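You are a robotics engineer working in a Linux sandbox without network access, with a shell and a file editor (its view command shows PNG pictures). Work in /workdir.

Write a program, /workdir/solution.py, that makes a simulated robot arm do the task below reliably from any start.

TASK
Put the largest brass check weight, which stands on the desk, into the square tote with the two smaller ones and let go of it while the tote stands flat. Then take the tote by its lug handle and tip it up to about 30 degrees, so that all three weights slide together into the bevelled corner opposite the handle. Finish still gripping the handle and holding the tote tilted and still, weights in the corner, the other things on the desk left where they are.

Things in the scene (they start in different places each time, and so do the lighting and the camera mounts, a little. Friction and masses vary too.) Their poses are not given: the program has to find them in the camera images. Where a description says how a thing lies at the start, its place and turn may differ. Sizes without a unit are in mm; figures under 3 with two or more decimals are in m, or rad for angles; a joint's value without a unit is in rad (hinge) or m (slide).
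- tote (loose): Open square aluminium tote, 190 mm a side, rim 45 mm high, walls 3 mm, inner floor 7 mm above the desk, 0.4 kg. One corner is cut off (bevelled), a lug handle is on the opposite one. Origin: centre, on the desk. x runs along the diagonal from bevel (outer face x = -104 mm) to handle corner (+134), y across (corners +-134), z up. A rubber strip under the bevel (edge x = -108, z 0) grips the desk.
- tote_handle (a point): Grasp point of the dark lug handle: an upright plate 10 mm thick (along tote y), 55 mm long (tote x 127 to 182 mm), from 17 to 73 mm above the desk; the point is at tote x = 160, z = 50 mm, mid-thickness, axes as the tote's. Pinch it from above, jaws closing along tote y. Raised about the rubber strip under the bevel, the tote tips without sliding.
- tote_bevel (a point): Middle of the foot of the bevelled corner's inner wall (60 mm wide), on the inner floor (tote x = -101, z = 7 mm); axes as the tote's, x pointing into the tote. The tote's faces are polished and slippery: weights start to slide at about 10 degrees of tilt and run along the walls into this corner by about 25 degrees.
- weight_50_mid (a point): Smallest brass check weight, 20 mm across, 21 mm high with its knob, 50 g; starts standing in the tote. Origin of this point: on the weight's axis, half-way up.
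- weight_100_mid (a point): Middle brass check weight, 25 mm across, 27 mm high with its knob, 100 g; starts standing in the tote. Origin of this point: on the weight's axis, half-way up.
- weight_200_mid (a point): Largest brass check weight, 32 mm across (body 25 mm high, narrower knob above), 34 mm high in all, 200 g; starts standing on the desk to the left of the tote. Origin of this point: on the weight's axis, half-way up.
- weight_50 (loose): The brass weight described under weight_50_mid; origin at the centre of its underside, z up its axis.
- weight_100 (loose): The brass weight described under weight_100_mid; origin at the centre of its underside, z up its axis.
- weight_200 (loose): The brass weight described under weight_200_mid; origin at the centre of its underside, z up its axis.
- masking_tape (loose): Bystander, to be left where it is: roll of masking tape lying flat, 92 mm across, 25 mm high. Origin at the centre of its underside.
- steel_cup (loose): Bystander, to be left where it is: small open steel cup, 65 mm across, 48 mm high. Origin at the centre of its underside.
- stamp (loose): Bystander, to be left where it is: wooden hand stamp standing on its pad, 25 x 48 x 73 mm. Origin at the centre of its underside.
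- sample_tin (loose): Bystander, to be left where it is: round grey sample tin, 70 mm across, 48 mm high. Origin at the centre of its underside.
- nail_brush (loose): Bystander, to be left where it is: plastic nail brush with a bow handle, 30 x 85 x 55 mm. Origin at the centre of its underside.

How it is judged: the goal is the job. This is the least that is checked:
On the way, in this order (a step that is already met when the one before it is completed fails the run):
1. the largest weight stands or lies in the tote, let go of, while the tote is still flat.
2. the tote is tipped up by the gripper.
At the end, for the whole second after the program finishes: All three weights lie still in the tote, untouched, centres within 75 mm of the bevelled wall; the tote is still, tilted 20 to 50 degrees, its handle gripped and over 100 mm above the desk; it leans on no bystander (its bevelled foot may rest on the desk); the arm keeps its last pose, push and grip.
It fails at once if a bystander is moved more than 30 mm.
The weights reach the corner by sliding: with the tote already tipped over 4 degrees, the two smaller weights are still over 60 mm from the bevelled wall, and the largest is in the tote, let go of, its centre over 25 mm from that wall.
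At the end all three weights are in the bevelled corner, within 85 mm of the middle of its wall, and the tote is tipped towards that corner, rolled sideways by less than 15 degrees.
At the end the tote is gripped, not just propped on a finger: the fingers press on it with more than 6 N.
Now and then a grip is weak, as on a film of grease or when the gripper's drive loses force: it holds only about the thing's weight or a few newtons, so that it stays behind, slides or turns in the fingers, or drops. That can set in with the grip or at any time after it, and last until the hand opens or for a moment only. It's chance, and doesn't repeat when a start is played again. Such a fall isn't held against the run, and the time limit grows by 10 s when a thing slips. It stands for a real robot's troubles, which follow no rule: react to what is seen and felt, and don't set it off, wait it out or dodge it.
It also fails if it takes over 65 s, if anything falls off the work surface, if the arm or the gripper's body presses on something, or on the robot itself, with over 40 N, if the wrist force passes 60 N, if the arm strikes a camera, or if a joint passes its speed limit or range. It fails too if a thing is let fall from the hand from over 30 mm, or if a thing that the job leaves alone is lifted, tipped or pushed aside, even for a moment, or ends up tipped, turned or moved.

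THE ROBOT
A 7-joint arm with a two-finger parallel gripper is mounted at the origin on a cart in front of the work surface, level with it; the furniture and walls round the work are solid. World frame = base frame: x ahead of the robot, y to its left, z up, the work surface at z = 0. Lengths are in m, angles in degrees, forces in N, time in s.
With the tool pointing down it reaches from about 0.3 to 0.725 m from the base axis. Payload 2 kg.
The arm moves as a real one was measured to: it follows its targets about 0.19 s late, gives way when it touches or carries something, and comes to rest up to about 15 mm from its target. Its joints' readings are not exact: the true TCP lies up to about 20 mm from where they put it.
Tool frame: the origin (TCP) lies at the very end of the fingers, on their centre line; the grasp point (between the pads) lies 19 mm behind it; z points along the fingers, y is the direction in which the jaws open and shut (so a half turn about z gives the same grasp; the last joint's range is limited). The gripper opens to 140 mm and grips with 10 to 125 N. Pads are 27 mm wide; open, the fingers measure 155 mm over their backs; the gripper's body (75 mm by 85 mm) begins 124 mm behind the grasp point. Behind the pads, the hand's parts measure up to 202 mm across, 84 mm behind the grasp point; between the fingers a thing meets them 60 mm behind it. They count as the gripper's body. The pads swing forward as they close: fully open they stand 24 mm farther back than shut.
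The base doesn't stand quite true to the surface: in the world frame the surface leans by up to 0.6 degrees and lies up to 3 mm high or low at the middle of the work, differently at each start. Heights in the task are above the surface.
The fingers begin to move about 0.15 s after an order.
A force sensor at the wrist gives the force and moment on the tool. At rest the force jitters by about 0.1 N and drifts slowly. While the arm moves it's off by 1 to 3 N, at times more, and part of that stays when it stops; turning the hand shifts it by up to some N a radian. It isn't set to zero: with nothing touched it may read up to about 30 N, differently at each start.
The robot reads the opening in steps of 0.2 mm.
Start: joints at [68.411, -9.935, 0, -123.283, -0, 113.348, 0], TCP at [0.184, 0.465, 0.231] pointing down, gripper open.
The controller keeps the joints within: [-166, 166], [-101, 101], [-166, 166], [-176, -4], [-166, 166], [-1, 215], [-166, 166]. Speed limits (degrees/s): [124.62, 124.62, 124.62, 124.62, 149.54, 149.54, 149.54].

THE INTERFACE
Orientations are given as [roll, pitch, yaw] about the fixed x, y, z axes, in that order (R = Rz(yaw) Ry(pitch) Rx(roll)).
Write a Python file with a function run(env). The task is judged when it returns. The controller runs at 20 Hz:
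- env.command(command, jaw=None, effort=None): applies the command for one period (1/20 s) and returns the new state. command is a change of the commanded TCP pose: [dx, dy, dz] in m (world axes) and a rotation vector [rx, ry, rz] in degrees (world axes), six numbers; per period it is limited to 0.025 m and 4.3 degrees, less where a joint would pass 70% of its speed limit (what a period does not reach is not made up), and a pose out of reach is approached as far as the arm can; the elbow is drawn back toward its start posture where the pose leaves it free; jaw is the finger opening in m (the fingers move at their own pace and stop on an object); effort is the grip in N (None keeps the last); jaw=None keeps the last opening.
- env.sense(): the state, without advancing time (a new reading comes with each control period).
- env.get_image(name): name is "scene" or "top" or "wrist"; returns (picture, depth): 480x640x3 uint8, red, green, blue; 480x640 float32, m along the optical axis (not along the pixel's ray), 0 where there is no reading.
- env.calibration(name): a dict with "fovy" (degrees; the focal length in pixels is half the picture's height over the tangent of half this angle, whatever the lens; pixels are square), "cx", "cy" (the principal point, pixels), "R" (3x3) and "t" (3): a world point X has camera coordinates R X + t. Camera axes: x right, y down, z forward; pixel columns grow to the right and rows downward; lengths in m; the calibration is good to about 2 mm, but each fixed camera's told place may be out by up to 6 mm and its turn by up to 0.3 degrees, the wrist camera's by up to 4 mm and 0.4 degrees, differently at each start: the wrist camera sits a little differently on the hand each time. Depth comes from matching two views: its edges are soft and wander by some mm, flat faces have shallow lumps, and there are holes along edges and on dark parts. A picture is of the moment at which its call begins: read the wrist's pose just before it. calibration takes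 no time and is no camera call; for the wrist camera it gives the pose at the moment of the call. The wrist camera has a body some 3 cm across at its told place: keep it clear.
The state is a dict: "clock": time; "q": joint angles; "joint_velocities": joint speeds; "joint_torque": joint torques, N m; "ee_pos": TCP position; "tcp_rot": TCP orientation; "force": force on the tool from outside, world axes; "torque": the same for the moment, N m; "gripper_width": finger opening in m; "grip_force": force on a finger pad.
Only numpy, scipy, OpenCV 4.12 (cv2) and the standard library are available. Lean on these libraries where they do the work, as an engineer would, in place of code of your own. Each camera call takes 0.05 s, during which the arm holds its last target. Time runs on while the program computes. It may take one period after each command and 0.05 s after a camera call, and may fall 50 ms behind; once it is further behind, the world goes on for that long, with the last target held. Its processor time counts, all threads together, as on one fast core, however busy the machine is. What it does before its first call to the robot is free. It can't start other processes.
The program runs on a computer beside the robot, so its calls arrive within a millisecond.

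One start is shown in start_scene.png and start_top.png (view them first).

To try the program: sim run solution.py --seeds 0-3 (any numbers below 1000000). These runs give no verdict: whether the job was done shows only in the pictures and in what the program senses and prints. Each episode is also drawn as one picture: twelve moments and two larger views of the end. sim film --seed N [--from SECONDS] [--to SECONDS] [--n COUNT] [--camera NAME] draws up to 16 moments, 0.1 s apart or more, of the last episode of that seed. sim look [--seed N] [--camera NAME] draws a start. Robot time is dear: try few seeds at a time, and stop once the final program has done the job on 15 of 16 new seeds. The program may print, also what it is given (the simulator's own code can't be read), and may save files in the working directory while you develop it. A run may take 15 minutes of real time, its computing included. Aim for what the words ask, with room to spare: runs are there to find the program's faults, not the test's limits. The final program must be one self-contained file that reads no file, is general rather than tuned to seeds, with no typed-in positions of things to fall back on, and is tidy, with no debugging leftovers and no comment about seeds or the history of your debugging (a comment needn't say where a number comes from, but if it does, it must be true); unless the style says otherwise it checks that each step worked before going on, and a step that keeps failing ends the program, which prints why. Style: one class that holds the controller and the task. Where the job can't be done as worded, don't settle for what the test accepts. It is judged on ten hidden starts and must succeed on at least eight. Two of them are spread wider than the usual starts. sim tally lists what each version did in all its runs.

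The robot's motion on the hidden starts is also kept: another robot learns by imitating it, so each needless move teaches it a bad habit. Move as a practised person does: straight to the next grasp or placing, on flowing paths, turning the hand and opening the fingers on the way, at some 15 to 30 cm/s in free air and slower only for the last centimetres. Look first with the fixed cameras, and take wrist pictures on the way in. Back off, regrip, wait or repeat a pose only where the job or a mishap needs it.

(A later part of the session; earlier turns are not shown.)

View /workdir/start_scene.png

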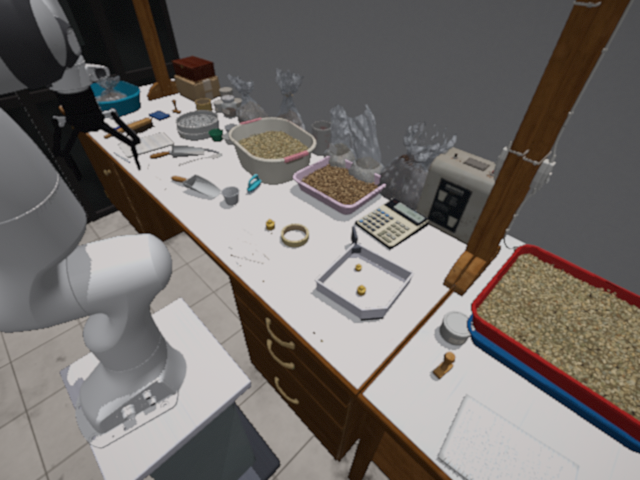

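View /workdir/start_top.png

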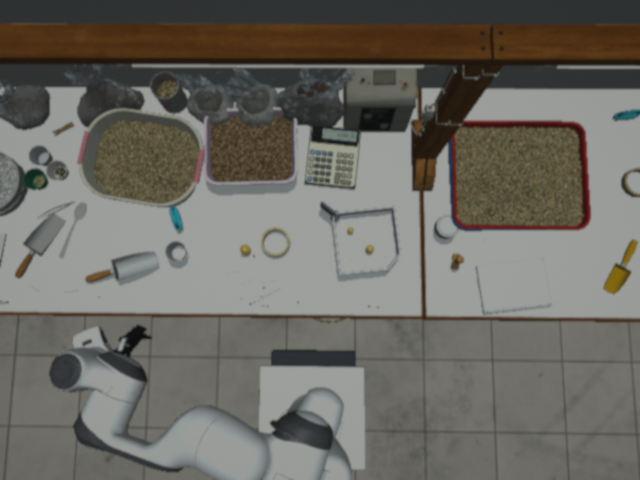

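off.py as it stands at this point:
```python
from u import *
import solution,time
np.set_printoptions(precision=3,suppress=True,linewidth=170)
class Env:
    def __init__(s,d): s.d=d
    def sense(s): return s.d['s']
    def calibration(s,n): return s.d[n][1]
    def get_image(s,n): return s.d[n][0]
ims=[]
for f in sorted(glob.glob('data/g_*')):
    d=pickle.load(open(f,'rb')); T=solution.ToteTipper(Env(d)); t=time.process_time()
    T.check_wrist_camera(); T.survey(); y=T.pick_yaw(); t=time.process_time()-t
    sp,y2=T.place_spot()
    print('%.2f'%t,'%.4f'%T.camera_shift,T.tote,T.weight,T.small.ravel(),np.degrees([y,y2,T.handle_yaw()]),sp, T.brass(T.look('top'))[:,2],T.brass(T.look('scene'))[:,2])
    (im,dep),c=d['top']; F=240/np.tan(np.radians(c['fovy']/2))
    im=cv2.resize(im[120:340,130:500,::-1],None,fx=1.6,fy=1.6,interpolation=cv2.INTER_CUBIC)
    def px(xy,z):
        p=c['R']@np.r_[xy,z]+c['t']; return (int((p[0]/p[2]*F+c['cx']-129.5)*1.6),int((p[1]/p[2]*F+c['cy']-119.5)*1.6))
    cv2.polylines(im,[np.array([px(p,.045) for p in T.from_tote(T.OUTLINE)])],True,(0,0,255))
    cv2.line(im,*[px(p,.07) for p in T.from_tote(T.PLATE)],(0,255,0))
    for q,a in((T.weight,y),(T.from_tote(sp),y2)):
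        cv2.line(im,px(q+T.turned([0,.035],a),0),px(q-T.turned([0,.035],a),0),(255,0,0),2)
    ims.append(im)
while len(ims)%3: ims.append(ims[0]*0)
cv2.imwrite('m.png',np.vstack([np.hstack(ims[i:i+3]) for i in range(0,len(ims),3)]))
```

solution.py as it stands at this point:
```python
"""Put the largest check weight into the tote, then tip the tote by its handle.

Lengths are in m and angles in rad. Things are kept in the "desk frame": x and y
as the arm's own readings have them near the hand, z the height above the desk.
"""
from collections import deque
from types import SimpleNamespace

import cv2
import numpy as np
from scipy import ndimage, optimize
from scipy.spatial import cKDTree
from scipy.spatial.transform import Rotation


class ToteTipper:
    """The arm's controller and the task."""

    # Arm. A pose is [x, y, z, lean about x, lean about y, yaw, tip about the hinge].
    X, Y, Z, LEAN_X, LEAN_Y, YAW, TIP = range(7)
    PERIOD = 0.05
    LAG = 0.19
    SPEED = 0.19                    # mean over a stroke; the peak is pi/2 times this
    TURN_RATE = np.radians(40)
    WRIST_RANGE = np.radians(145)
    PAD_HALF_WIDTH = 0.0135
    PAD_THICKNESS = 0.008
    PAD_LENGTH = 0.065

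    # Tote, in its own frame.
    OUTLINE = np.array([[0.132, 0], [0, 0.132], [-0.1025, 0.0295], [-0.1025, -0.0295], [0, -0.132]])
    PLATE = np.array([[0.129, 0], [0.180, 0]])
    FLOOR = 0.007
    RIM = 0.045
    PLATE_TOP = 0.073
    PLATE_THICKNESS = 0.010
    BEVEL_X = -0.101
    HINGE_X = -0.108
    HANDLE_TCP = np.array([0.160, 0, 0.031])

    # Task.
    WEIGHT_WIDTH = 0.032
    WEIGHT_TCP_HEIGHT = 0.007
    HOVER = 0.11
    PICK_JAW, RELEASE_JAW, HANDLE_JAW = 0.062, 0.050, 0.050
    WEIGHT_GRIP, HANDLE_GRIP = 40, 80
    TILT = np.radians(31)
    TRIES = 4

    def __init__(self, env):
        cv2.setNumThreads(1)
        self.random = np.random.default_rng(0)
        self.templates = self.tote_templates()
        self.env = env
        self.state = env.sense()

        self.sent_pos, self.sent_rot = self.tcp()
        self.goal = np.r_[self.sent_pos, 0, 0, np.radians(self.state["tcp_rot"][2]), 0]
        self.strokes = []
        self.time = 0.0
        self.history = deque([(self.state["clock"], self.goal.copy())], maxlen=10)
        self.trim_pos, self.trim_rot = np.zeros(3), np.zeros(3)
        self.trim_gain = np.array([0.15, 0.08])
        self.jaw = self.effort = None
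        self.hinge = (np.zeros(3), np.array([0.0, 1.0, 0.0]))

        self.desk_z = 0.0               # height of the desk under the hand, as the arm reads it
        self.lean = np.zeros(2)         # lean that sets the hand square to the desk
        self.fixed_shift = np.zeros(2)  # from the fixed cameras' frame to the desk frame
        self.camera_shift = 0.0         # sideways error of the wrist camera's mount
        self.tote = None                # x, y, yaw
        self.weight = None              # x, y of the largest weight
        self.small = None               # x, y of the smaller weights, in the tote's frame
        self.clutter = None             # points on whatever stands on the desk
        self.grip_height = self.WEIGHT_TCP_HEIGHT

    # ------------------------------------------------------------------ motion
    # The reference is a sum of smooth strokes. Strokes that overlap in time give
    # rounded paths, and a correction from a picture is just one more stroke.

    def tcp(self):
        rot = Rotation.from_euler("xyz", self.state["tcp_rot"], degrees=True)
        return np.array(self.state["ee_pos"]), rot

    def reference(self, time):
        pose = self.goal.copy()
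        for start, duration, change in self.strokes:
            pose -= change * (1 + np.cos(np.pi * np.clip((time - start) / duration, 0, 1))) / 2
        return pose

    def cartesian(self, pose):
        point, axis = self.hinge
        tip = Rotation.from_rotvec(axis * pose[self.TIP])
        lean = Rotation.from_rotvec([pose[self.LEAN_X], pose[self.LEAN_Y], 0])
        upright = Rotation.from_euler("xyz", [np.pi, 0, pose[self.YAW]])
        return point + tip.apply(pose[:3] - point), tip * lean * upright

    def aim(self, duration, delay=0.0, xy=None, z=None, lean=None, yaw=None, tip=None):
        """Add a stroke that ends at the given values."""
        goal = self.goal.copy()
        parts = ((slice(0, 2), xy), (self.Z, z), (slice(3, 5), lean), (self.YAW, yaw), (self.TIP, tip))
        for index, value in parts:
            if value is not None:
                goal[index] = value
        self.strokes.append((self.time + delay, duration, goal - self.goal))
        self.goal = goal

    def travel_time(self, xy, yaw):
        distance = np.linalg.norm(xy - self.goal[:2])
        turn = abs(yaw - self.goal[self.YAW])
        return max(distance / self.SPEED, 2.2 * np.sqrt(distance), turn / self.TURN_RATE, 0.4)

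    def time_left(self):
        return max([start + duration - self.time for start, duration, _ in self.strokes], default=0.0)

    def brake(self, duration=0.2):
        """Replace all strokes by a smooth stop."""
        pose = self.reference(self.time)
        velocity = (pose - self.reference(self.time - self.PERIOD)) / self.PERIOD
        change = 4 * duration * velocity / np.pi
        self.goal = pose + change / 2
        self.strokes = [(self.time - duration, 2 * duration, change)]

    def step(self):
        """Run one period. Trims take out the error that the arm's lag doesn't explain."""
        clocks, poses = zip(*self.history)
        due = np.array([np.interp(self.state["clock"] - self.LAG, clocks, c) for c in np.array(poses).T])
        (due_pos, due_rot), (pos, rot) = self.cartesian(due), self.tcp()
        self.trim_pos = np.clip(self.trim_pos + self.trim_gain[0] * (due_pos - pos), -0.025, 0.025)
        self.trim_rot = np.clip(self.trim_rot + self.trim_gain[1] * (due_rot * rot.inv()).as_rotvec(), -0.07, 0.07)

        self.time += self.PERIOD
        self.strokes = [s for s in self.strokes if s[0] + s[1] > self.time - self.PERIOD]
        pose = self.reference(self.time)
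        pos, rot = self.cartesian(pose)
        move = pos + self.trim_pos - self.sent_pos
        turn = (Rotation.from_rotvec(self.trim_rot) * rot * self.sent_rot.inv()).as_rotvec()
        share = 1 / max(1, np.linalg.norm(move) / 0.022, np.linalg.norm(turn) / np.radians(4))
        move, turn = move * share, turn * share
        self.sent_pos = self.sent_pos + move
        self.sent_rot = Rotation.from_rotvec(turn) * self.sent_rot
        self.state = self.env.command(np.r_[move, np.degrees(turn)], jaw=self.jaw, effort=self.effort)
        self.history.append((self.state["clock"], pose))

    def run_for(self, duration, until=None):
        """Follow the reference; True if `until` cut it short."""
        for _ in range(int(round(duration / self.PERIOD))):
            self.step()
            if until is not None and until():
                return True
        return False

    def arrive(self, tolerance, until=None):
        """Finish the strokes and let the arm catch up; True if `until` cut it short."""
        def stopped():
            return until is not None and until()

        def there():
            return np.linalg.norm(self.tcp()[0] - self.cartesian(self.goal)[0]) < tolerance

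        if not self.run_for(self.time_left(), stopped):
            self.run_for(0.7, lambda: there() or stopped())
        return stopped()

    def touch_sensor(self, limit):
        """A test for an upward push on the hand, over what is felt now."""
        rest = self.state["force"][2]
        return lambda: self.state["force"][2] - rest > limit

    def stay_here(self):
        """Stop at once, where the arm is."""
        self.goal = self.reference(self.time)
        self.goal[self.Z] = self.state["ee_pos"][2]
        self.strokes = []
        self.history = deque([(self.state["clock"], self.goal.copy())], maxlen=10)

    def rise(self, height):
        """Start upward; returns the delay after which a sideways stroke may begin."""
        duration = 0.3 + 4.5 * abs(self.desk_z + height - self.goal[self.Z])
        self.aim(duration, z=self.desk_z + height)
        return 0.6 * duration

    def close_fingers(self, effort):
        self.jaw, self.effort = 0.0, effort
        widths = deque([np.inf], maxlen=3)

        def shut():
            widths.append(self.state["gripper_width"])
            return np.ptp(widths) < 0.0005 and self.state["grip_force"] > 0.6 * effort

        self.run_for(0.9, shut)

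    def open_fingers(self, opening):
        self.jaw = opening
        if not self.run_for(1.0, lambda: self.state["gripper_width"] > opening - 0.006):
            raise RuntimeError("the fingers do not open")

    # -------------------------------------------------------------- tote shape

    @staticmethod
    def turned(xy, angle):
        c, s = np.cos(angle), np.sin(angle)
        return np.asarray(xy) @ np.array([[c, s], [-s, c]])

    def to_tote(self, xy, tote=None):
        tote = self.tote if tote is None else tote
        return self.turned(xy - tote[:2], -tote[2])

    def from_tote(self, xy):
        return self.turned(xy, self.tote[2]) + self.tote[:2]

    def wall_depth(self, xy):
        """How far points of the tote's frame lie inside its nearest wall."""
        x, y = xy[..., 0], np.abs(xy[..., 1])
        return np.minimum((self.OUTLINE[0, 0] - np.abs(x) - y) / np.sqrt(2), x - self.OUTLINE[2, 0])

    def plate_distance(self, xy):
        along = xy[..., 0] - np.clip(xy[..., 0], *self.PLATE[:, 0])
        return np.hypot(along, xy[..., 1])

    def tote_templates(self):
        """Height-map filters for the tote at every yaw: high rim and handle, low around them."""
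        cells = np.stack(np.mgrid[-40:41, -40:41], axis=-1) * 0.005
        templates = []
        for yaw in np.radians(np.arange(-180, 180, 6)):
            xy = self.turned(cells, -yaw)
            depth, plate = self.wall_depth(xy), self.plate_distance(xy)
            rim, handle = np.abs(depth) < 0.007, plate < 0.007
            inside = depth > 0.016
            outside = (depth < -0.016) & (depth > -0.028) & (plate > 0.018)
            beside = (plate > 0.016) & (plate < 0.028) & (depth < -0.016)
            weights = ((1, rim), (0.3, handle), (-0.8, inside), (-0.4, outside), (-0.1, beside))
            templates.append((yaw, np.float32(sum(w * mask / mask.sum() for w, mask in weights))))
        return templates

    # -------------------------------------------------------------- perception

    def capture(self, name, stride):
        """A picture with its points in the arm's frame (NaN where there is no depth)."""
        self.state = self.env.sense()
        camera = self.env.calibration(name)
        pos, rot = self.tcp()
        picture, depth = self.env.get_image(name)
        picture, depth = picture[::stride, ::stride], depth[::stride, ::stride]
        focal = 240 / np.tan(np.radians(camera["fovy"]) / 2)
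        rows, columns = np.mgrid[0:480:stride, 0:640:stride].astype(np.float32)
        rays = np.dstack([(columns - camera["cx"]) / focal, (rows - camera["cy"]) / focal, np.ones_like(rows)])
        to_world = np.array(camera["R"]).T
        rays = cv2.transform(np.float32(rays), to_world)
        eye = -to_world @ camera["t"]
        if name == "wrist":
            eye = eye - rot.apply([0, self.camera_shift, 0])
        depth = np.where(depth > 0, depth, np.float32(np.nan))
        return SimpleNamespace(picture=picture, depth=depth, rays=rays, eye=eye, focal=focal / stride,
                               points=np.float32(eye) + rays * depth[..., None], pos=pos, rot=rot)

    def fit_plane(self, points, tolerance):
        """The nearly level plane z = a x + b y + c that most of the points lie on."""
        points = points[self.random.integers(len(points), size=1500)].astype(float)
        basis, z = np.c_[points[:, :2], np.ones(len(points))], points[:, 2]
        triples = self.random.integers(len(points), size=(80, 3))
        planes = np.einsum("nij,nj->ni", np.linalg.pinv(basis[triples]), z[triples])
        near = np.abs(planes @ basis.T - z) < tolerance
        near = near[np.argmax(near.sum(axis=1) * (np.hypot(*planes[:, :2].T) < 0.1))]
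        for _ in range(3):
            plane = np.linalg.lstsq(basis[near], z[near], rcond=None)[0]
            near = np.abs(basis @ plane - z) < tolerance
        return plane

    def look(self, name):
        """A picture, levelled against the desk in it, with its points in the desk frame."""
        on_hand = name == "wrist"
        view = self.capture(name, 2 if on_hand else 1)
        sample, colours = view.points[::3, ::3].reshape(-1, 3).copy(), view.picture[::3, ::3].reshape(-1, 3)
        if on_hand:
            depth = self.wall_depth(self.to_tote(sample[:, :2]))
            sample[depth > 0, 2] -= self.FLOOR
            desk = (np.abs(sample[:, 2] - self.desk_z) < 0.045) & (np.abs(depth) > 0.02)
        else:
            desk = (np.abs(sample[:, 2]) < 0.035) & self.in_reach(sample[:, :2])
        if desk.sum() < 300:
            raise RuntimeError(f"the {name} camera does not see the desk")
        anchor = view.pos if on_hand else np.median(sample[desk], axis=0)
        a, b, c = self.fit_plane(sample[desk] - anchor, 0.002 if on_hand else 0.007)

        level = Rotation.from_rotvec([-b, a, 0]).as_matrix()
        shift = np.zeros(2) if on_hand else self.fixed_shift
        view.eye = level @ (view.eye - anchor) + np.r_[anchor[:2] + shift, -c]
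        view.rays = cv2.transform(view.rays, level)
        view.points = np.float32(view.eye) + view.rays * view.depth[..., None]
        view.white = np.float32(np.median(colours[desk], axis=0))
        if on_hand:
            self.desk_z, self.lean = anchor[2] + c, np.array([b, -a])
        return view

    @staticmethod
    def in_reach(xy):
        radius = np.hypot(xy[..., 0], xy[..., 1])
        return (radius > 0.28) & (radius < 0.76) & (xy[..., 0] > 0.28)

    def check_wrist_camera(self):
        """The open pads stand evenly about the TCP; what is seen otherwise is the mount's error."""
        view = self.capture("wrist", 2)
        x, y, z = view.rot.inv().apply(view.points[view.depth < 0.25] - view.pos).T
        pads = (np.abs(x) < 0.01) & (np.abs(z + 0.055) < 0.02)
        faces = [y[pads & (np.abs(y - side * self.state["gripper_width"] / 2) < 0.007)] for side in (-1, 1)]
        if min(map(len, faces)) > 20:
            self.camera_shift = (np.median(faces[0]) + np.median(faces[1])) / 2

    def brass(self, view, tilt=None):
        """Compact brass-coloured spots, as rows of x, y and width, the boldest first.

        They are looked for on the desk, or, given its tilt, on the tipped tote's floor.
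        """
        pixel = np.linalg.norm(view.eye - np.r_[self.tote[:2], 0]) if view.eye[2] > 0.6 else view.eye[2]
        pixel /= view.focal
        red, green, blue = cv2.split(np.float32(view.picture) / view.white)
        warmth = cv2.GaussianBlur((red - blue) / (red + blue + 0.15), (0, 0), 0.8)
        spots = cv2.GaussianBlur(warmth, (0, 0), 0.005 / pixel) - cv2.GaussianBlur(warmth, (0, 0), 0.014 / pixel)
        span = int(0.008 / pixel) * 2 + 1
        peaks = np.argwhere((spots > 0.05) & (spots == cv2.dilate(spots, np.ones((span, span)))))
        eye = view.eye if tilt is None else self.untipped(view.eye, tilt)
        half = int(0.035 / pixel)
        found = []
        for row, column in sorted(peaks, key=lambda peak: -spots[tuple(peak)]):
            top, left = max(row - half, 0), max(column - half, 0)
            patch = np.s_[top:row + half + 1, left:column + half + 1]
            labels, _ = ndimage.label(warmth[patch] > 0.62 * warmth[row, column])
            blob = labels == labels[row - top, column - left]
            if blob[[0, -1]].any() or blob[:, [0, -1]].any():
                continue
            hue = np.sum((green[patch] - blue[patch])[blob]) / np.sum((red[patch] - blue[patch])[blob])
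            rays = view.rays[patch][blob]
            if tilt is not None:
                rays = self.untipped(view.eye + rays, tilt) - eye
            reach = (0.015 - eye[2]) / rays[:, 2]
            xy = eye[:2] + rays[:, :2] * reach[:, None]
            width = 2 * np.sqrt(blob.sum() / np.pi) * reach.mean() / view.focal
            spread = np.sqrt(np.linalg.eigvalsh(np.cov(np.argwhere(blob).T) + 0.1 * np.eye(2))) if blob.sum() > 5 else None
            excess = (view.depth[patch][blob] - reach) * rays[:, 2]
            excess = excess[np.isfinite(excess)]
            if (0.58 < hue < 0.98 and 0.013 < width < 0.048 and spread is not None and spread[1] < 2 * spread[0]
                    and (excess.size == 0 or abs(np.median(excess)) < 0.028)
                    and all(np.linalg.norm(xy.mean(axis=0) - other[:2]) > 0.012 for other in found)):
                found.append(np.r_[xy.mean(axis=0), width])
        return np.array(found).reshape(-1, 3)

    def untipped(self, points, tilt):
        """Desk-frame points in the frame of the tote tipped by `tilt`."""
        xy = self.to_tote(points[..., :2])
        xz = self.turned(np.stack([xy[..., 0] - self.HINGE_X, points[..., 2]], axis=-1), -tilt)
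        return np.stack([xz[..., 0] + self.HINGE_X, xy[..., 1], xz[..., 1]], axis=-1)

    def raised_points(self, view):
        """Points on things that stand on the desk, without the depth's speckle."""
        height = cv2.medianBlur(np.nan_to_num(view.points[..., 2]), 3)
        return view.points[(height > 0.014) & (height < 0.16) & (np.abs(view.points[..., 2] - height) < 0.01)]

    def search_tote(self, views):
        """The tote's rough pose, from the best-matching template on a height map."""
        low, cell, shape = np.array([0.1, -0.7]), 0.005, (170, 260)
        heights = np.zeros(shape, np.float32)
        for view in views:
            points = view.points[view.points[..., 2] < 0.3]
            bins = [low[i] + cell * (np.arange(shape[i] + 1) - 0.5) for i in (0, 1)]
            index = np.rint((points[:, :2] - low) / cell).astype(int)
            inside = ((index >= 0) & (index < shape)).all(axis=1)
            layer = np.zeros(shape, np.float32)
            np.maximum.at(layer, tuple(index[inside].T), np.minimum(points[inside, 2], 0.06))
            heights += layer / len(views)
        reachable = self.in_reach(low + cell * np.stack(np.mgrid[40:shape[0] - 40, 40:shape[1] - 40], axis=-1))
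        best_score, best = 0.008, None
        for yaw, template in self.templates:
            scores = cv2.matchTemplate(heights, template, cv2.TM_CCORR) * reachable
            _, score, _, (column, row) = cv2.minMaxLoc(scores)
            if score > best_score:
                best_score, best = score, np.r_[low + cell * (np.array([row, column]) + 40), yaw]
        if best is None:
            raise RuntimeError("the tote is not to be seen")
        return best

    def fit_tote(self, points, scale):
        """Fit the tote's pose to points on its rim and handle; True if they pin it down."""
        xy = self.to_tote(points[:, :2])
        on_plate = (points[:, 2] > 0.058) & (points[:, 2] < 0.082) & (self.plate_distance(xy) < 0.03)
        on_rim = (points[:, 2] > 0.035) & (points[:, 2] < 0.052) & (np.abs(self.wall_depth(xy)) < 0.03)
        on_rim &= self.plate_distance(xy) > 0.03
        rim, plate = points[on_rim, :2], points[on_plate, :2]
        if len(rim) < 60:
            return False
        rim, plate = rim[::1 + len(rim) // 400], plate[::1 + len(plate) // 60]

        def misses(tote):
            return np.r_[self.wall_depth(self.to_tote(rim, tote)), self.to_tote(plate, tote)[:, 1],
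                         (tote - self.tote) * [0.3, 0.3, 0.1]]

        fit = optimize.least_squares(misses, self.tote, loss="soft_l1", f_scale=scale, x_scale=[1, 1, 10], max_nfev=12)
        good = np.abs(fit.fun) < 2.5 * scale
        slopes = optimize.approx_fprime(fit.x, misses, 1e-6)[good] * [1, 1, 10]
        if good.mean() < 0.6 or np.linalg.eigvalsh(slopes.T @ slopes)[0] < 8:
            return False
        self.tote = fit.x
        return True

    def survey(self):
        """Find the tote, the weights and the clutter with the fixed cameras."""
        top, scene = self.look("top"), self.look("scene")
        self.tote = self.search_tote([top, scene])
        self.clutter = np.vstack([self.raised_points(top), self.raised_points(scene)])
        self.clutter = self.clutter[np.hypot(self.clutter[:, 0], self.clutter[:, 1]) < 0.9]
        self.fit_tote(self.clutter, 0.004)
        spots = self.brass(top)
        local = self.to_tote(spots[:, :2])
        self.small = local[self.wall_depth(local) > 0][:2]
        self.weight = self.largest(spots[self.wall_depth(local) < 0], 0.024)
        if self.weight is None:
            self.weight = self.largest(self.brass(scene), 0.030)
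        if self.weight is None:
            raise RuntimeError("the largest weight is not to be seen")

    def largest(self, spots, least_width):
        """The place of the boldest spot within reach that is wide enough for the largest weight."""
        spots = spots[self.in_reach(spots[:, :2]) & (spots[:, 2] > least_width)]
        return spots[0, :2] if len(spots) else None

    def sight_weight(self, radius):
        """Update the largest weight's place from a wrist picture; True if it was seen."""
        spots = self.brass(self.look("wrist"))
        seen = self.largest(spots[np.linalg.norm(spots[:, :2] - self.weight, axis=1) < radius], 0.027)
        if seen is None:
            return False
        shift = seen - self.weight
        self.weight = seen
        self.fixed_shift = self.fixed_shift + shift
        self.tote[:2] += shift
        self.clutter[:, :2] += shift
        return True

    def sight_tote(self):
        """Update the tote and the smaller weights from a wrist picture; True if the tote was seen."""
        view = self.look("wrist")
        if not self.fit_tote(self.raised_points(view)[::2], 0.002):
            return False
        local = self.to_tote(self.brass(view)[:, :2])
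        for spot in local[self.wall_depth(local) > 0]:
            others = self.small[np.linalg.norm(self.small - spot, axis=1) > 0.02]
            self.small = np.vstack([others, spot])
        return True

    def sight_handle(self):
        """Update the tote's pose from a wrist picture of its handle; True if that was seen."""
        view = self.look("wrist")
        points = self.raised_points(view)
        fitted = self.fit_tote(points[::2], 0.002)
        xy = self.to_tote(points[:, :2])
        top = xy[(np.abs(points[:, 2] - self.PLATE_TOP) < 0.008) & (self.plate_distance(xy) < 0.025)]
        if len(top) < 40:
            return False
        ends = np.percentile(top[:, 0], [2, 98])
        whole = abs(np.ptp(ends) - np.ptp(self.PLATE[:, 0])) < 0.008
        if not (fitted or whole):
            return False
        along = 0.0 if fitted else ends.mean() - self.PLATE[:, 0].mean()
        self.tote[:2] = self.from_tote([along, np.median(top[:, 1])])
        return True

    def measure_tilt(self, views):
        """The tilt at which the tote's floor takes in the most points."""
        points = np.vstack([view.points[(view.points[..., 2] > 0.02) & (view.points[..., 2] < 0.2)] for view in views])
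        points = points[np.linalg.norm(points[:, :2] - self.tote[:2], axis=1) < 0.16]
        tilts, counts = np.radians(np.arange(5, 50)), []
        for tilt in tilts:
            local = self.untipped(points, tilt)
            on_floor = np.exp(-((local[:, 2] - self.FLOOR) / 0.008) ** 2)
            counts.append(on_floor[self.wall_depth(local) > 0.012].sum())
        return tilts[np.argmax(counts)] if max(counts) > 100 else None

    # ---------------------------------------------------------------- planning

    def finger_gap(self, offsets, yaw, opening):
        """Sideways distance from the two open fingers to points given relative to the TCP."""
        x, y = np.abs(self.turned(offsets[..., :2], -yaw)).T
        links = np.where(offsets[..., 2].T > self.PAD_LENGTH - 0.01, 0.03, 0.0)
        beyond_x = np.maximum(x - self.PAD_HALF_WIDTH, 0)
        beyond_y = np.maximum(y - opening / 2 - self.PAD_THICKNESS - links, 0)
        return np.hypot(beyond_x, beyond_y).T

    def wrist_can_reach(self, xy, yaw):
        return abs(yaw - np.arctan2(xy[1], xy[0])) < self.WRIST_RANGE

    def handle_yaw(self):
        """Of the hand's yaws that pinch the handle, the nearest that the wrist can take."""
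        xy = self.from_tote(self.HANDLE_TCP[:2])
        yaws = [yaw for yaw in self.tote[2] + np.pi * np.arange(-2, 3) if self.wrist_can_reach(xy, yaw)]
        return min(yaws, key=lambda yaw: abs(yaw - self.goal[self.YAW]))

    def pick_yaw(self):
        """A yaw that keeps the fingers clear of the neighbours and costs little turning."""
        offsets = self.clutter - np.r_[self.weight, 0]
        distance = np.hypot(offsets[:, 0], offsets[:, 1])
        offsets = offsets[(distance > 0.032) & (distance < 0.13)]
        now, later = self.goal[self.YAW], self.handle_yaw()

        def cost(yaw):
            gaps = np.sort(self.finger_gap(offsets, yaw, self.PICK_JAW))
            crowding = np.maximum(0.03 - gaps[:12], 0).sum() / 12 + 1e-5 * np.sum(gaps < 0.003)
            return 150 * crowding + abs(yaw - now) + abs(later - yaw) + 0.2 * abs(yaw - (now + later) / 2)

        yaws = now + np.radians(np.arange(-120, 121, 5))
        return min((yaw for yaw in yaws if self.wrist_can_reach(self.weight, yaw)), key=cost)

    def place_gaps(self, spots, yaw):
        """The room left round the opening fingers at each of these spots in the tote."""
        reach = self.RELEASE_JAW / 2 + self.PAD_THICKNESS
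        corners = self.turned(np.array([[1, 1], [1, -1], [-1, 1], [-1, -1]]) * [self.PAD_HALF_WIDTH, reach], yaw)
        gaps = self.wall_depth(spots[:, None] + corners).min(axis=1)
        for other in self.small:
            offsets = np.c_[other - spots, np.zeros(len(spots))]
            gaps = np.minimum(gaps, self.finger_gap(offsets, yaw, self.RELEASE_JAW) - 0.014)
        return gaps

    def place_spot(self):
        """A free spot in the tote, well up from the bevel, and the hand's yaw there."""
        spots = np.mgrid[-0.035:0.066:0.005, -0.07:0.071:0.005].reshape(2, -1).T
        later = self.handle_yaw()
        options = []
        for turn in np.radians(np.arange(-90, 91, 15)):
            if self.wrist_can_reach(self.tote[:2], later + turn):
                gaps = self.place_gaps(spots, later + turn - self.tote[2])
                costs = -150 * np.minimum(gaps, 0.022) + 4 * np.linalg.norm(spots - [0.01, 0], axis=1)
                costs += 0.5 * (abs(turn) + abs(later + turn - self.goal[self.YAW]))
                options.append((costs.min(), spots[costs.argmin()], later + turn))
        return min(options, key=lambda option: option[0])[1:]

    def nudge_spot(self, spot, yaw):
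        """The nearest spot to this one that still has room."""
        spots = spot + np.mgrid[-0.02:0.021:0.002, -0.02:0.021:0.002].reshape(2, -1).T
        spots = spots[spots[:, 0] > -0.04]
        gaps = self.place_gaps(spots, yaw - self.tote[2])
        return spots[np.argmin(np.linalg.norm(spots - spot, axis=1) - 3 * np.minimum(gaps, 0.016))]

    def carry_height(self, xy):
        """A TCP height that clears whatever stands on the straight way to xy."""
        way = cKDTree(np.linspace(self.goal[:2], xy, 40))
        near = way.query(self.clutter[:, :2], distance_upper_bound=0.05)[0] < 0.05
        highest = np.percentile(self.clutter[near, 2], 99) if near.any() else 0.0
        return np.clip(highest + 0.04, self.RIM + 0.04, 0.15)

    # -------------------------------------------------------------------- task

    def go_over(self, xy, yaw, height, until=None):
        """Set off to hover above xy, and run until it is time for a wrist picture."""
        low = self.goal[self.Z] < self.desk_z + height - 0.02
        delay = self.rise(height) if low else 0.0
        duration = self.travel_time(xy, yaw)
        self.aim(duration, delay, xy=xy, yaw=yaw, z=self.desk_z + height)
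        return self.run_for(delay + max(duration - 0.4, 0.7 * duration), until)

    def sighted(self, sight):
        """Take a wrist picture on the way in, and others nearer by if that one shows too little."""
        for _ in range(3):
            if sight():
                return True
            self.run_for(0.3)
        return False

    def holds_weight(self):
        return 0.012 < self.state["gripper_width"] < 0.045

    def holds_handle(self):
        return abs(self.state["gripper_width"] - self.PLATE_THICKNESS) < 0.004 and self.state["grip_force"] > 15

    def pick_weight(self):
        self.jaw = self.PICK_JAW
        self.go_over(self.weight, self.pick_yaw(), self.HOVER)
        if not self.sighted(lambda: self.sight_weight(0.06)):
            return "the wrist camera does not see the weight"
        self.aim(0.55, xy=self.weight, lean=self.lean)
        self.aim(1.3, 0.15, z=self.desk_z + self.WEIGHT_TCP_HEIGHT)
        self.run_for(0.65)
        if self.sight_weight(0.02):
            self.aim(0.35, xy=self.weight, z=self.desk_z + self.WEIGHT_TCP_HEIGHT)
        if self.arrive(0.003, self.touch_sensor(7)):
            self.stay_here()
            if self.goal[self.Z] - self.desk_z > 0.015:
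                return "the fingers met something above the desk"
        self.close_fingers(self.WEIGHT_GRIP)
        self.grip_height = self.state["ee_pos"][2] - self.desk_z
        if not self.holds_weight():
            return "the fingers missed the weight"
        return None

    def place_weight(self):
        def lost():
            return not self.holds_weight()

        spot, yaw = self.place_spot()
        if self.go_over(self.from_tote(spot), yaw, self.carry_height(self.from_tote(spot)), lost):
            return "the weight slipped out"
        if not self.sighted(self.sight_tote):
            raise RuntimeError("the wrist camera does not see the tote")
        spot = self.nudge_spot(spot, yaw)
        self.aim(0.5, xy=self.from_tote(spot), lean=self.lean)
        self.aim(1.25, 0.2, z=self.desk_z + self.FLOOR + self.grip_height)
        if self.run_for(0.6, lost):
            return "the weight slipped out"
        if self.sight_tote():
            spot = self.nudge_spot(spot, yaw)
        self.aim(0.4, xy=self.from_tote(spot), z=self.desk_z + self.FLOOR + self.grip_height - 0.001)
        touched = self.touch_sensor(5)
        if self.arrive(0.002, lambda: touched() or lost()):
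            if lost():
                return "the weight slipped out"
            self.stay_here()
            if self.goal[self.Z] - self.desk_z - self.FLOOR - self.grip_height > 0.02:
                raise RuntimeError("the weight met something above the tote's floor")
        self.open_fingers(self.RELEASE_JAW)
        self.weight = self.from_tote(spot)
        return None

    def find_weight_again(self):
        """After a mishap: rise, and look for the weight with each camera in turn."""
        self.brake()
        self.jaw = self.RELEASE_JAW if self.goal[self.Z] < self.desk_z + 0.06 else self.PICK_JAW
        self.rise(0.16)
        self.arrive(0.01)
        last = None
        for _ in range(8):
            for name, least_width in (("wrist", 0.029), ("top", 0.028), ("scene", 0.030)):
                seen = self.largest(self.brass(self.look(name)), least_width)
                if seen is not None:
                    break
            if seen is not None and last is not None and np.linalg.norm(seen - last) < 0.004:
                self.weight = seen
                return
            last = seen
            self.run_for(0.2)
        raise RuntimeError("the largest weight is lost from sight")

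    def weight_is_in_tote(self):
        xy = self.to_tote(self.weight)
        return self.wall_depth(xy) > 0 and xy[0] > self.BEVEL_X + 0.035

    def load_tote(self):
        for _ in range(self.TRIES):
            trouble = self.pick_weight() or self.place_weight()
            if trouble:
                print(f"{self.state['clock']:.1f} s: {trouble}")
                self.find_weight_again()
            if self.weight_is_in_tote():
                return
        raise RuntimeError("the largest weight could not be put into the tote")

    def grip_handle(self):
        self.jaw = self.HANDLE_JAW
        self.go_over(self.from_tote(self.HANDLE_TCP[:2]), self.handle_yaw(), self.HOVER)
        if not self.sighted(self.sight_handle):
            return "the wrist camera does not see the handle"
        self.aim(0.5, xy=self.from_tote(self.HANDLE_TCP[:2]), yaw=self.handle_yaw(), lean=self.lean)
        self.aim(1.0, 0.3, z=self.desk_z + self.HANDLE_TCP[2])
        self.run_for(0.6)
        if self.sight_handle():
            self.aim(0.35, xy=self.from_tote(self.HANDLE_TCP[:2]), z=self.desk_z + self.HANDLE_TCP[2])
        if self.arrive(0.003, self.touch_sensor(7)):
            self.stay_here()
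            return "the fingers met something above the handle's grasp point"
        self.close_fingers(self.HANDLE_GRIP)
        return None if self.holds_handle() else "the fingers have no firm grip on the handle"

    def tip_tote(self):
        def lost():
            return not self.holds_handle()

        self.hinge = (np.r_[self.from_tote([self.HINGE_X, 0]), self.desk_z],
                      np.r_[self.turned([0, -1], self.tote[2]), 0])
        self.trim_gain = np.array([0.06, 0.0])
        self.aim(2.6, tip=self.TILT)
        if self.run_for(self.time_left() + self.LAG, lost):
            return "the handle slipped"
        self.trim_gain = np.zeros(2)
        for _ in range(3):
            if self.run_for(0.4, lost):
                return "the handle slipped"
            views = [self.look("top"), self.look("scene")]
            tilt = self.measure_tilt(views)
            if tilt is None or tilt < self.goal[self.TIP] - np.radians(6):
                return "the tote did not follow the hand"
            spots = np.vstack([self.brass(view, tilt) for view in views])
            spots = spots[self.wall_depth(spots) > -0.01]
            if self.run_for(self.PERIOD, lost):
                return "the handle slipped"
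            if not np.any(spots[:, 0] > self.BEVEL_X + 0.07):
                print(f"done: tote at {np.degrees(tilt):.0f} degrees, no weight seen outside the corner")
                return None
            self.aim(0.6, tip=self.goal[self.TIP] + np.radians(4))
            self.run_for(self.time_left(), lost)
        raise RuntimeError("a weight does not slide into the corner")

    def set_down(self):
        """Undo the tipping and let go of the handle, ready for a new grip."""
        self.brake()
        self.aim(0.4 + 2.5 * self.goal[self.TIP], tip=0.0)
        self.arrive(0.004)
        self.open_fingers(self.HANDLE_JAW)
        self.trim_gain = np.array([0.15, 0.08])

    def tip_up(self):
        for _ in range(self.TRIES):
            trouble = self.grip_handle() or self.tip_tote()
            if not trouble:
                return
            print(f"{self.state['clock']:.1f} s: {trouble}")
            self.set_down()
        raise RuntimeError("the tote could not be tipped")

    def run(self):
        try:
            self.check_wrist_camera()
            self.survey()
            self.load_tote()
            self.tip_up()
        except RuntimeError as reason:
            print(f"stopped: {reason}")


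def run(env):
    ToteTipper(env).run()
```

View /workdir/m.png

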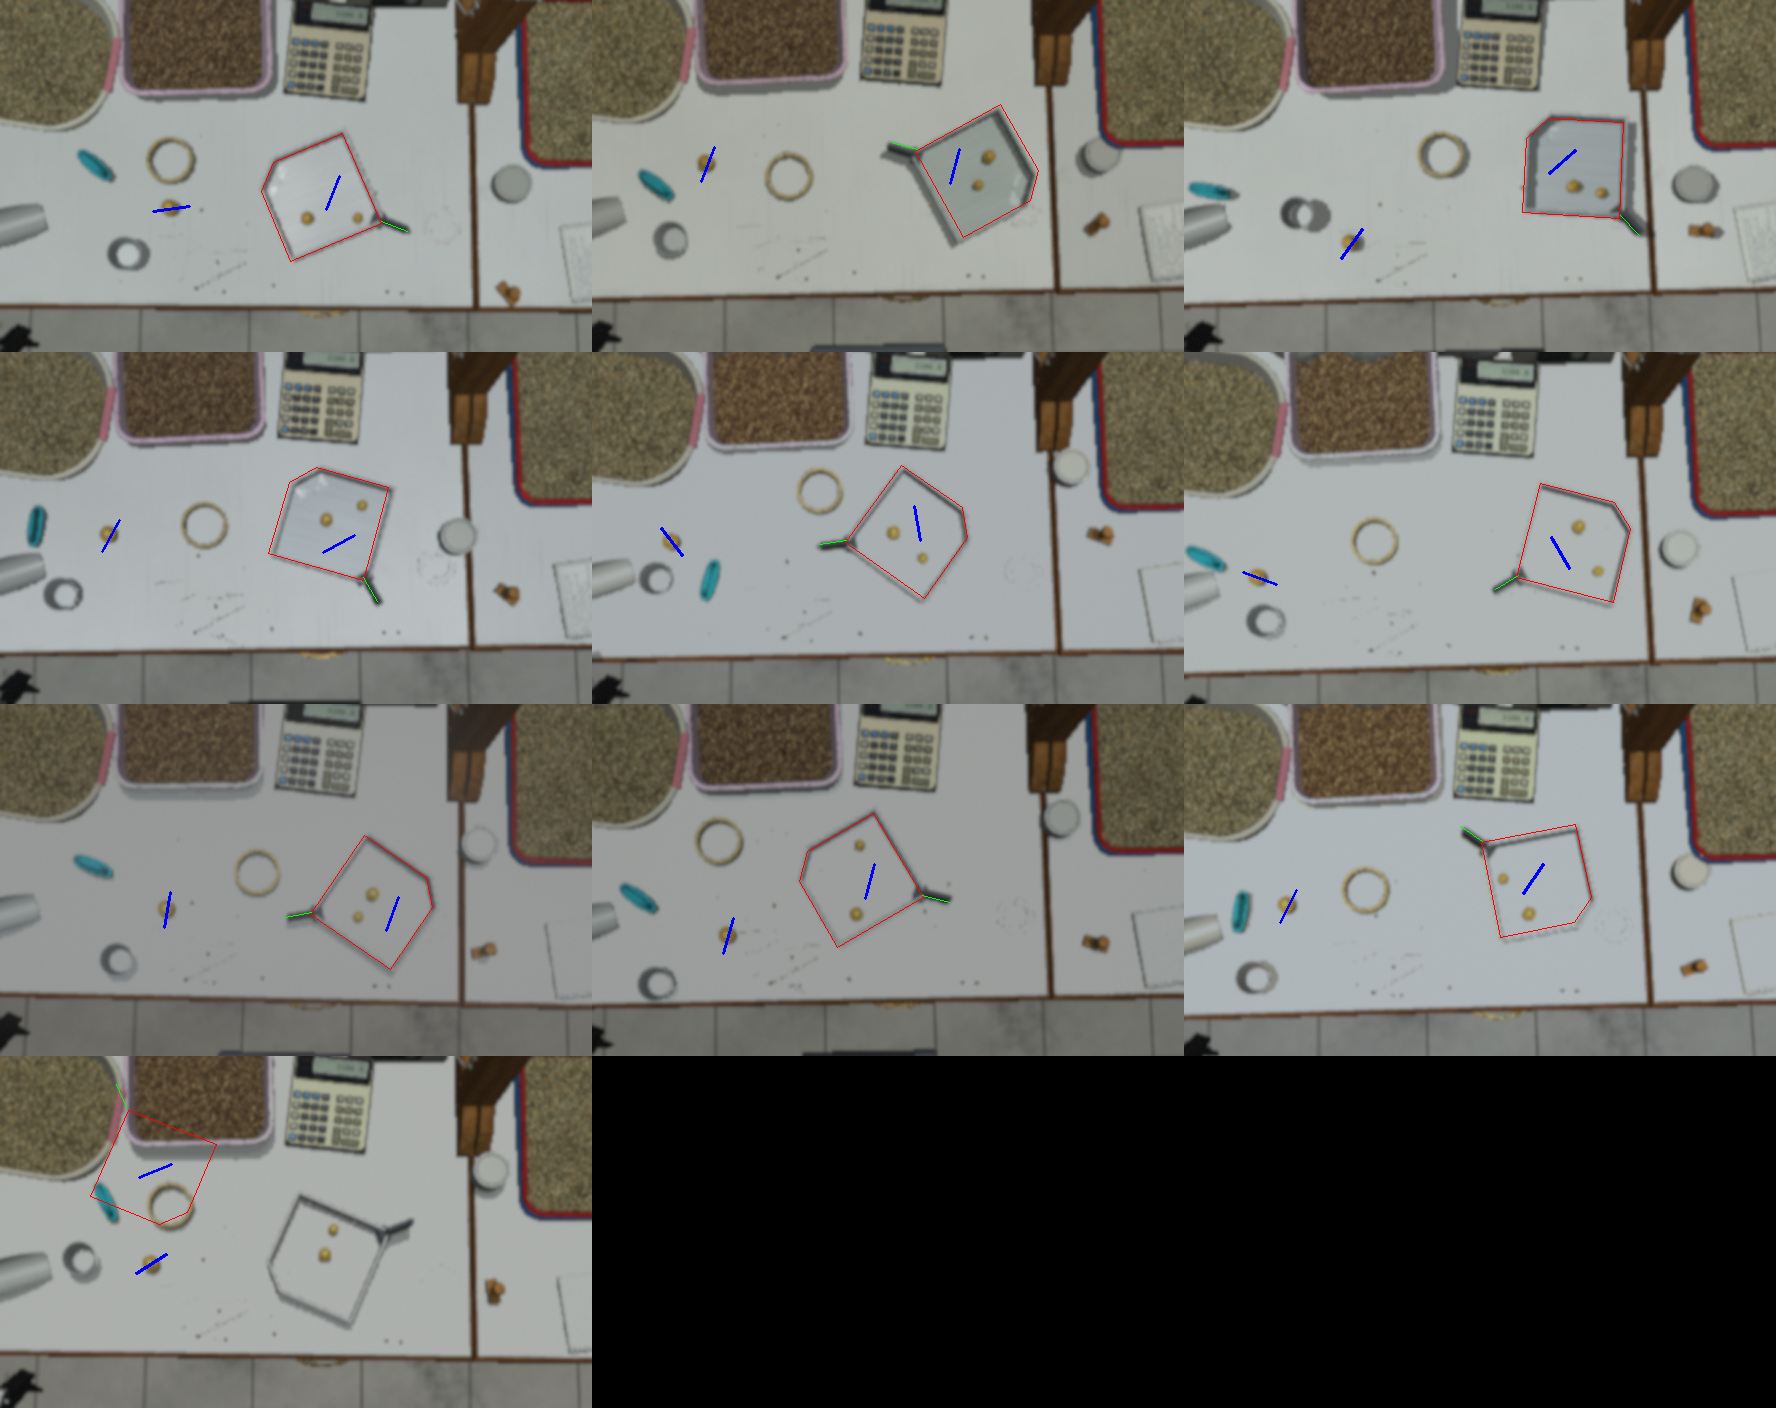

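```bash
cd /workdir; python3 - <<'E'
s=open('solution.py').read()
a=s.index("    def tote_templates"); b=s.index("    # -------------------------------------------------------------- perception")
s=s[:a]+'''    def tote_templates(self):
        """Filters that find the tote, at every yaw, on a map of what is raised above the desk."""
        cells = np.stack(np.mgrid[-40:41, -40:41], axis=-1) * 0.005
        templates = []
        for yaw in np.radians(np.arange(-180, 180, 5)):
            xy = self.turned(cells, -yaw)
            depth, plate = self.wall_depth(xy), self.plate_distance(xy)
            rim, handle = np.abs(depth) < 0.005, plate < 0.006
            inside = depth > 0.022
            outside = (depth < -0.022) & (depth > -0.034) & (plate > 0.025)
            weights = ((1, rim), (0.2, handle), (-1, inside), (-0.6, outside))
            templates.append((yaw, np.float32(sum(w * mask / mask.sum() for w, mask in weights))))
        return templates

'''+s[b:]
a=s.index("    def search_tote"); b=s.index("    def fit_tote")
s=s[:a]+'''    def search_tote(self):
        """The tote's rough pose, from the template that best matches the clutter."""
        low, cell = np.array([0.1, -0.7]), 0.005
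        edges = [low[0] + cell * (np.arange(171) - 0.5), low[1] + cell * (np.arange(261) - 0.5)]
        raised = np.float32(np.histogram2d(*self.clutter[:, :2].T, bins=edges)[0] > 0)
        raised = cv2.morphologyEx(raised, cv2.MORPH_CLOSE, np.ones((3, 3)))
        centres = low + cell * np.stack(np.mgrid[40:raised.shape[0] - 40, 40:raised.shape[1] - 40], axis=-1)
        reachable = self.in_reach(centres)
        best_score, best = 0.5, None
        for yaw, template in self.templates:
            scores = cv2.matchTemplate(raised, template, cv2.TM_CCORR) * reachable
            _, score, _, (column, row) = cv2.minMaxLoc(scores)
            if score > best_score:
                best_score, best = score, np.r_[centres[row, column], yaw]
        if best is None:
            raise RuntimeError("the tote is not to be seen")
        return best

'''+s[b:]
s=s.replace("        self.tote = self.search_tote([top, scene])\n","").replace("        self.fit_tote(self.clutter, 0.004)\n","        self.tote = self.search_tote()\n        self.fit_tote(self.clutter, 0.004)\n")
a=s.index("            if blob[[0, -1]].any()"); b=s.index("        return np.array(found)")
s=s[:a]+'''            if blob.sum() < 5 or blob[[0, -1]].any() or blob[:, [0, -1]].any():
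                continue
            hue = np.sum((green[patch] - blue[patch])[blob]) / max(np.sum((red[patch] - blue[patch])[blob]), 1e-6)
            narrow, long = np.sqrt(np.linalg.eigvalsh(np.cov(np.argwhere(blob).T)) + 0.1)
            if not 0.58 < hue < 0.98 or long > 2 * narrow:
                continue
            rays = view.rays[patch][blob]
            if tilt is not None:
                rays = self.untipped(view.eye + rays, tilt) - eye
            reach = (0.015 - eye[2]) / rays[:, 2]
            xy = np.mean(eye[:2] + rays[:, :2] * reach[:, None], axis=0)
            width = 2 * np.sqrt(blob.sum() / np.pi) * reach.mean() / view.focal
            above = ((view.depth[patch][blob] - reach) * rays[:, 2])[np.isfinite(view.depth[patch][blob])]
            at_height = above.size == 0 or abs(np.median(above)) < 0.028
            is_new = all(np.linalg.norm(xy - other[:2]) > 0.012 for other in found)
            if 0.010 < width < 0.048 and at_height and is_new:
                found.append(np.r_[xy, width])
'''+s[b:]
open('solution.py','w').write(s)
o=open('off.py').read()
o=o.replace("    sp,y2=T","""    low,cell=np.array([.1,-.7]),.005
    edges = [low[0] + cell * (np.arange(171) - 0.5), low[1] + cell * (np.arange(261) - 0.5)]
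    r=cv2.morphologyEx(np.float32(np.histogram2d(*T.clutter[:, :2].T, bins=edges)[0] > 0),cv2.MORPH_CLOSE,np.ones((3,3)))
    cen=low + cell * np.stack(np.mgrid[40:130, 40:220], axis=-1); far=np.linalg.norm(cen-T.tote[:2],axis=2)>.05
    S=np.array([cv2.matchTemplate(r,t_,cv2.TM_CCORR)*T.in_reach(cen) for _,t_ in T.templates]); oy=np.array([np.cos(y_-T.tote[2])<.7 for y_,_ in T.templates])
    print('  score',S.max(),'far',S[:,far].max(),'otheryaw',S[oy].max(), T.brass(T.look('top')).ravel())
    sp,y2=T""")
open('off.py','w').write(o)
E
python3 off.py
```

```text
  score 1.0662324 far 0.5077536 otheryaw 0.7940357 [ 0.475 -0.018  0.018  0.495  0.246  0.027  0.476 -0.116  0.013  0.726  0.877  0.028]
0.15 -0.0020 [ 0.513 -0.036 -1.954] [0.495 0.246] [-0.003 -0.042  0.088 -0.004] [ 8.411 68.025 68.025] [0.025 0.025] [0.018 0.027 0.013 0.028] [0.023 0.03 ]
  score 1.0503719 far 0.54143876 otheryaw 0.8609737 [ 0.556 -0.209  0.019  0.554  0.337  0.027  0.502 -0.187  0.015  0.716  0.886  0.027]
0.15 0.0018 [ 0.526 -0.192  1.27 ] [0.554 0.337] [-0.008 -0.034 -0.003  0.025] [68.411 72.783 72.783] [0.05 0.  ] [0.019 0.027 0.015 0.027] [0.023 0.029 0.017]
  score 1.0769713 far 0.5024216 otheryaw 0.87889993 [ 0.516 -0.191  0.019  0.418  0.246  0.026  0.502 -0.245  0.014  0.726  0.88   0.028]
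0.14 -0.0016 [ 0.549 -0.19  -2.445] [0.418 0.246] [ 0.026 -0.021  0.072  0.012] [53.411 39.893 39.893] [-0.025  0.   ] [0.019 0.026 0.014 0.028] [0.022 0.029 0.017]
  score 0.97287995 far 0.5355787 otheryaw 0.8039182 [ 0.551 -0.071  0.02   0.529  0.353  0.028  0.579 -0.141  0.014  0.717  0.87   0.027]
0.13 -0.0007 [ 0.546 -0.075 -2.644] [0.529 0.353] [-0.006 -0.001  0.003  0.074] [63.41  28.523 28.523] [0.045 0.   ] [0.02  0.028 0.014 0.027] [0.022 0.016 0.029 0.014]
  score 0.8558917 far 0.43705338 otheryaw 0.60982877 [ 0.531  0.415  0.029  0.54  -0.024  0.021  0.488 -0.081  0.014  0.725  0.882  0.028]
0.14 -0.0018 [ 0.535 -0.06   1.712] [0.531 0.415] [ 0.035 -0.01  -0.014  0.05 ] [128.411  98.091  98.091] [-0.015 -0.02 ] [0.029 0.021 0.014 0.028] [0.029 0.022 0.016]
  score 1.0931408 far 0.513638 otheryaw 0.8642354 [ 0.556 -0.211  0.02   0.478  0.408  0.028  0.468 -0.243  0.014  0.717  0.877  0.027]
0.14 -0.0009 [ 0.523 -0.201  2.072] [0.478 0.408] [-0.024 -0.024 -0.011  0.068] [158.411 118.708 118.708] [0.025 0.   ] [0.02  0.028 0.014 0.027] [0.022 0.017 0.028]
  score 0.99551904 far 0.5123726 otheryaw 0.80049706 [ 0.513 -0.17   0.021  0.475  0.233  0.029  0.721  0.88   0.027  0.468 -0.141  0.015]
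0.13 -0.0020 [ 0.494 -0.177  1.775] [0.475 0.233] [ 0.003 -0.02   0.04   0.019] [ 83.411  71.683 101.683] [-0.03   0.025] [0.021 0.029 0.027 0.015] [0.03  0.023 0.017]
  score 1.113697 far 0.49045122 otheryaw 0.9071659 [0.471 0.029 0.02  0.434 0.276 0.028 0.605 0.021 0.014 0.722 0.881 0.027]
0.13 0.0002 [ 0.533  0.029 -1.844] [0.434 0.276] [ 0.016 -0.059 -0.012  0.071] [73.411 74.332 74.332] [0.025 0.01 ] [0.02  0.028 0.014 0.027] [0.018 0.014 0.028 0.011]
  score 1.0612829 far 0.48230958 otheryaw 0.81421614 [ 0.481 -0.114  0.021  0.511  0.355  0.028  0.552 -0.066  0.015  0.719  0.873  0.028]
0.13 0.0006 [ 0.542 -0.133  0.951] [0.511 0.355] [-0.021  0.06   0.06   0.031] [63.411 54.473 54.473] [ 0.01  -0.005] [0.021 0.028 0.015 0.028] [0.022 0.028 0.016]
  score 1.0000048 far 0.49184412 otheryaw 0.7903068 [ 0.486  0.291  0.029  0.507 -0.05   0.021  0.558 -0.067  0.016  0.732  0.884  0.026]
0.13 -0.0024 [ 0.488 -0.045 -1.195] [0.486 0.291] [0.012 0.016 0.046 0.057] [108.412  81.506 111.506] [ 0.05 -0.02] [0.029 0.021 0.016 0.026] [0.022 0.029 0.015]
```

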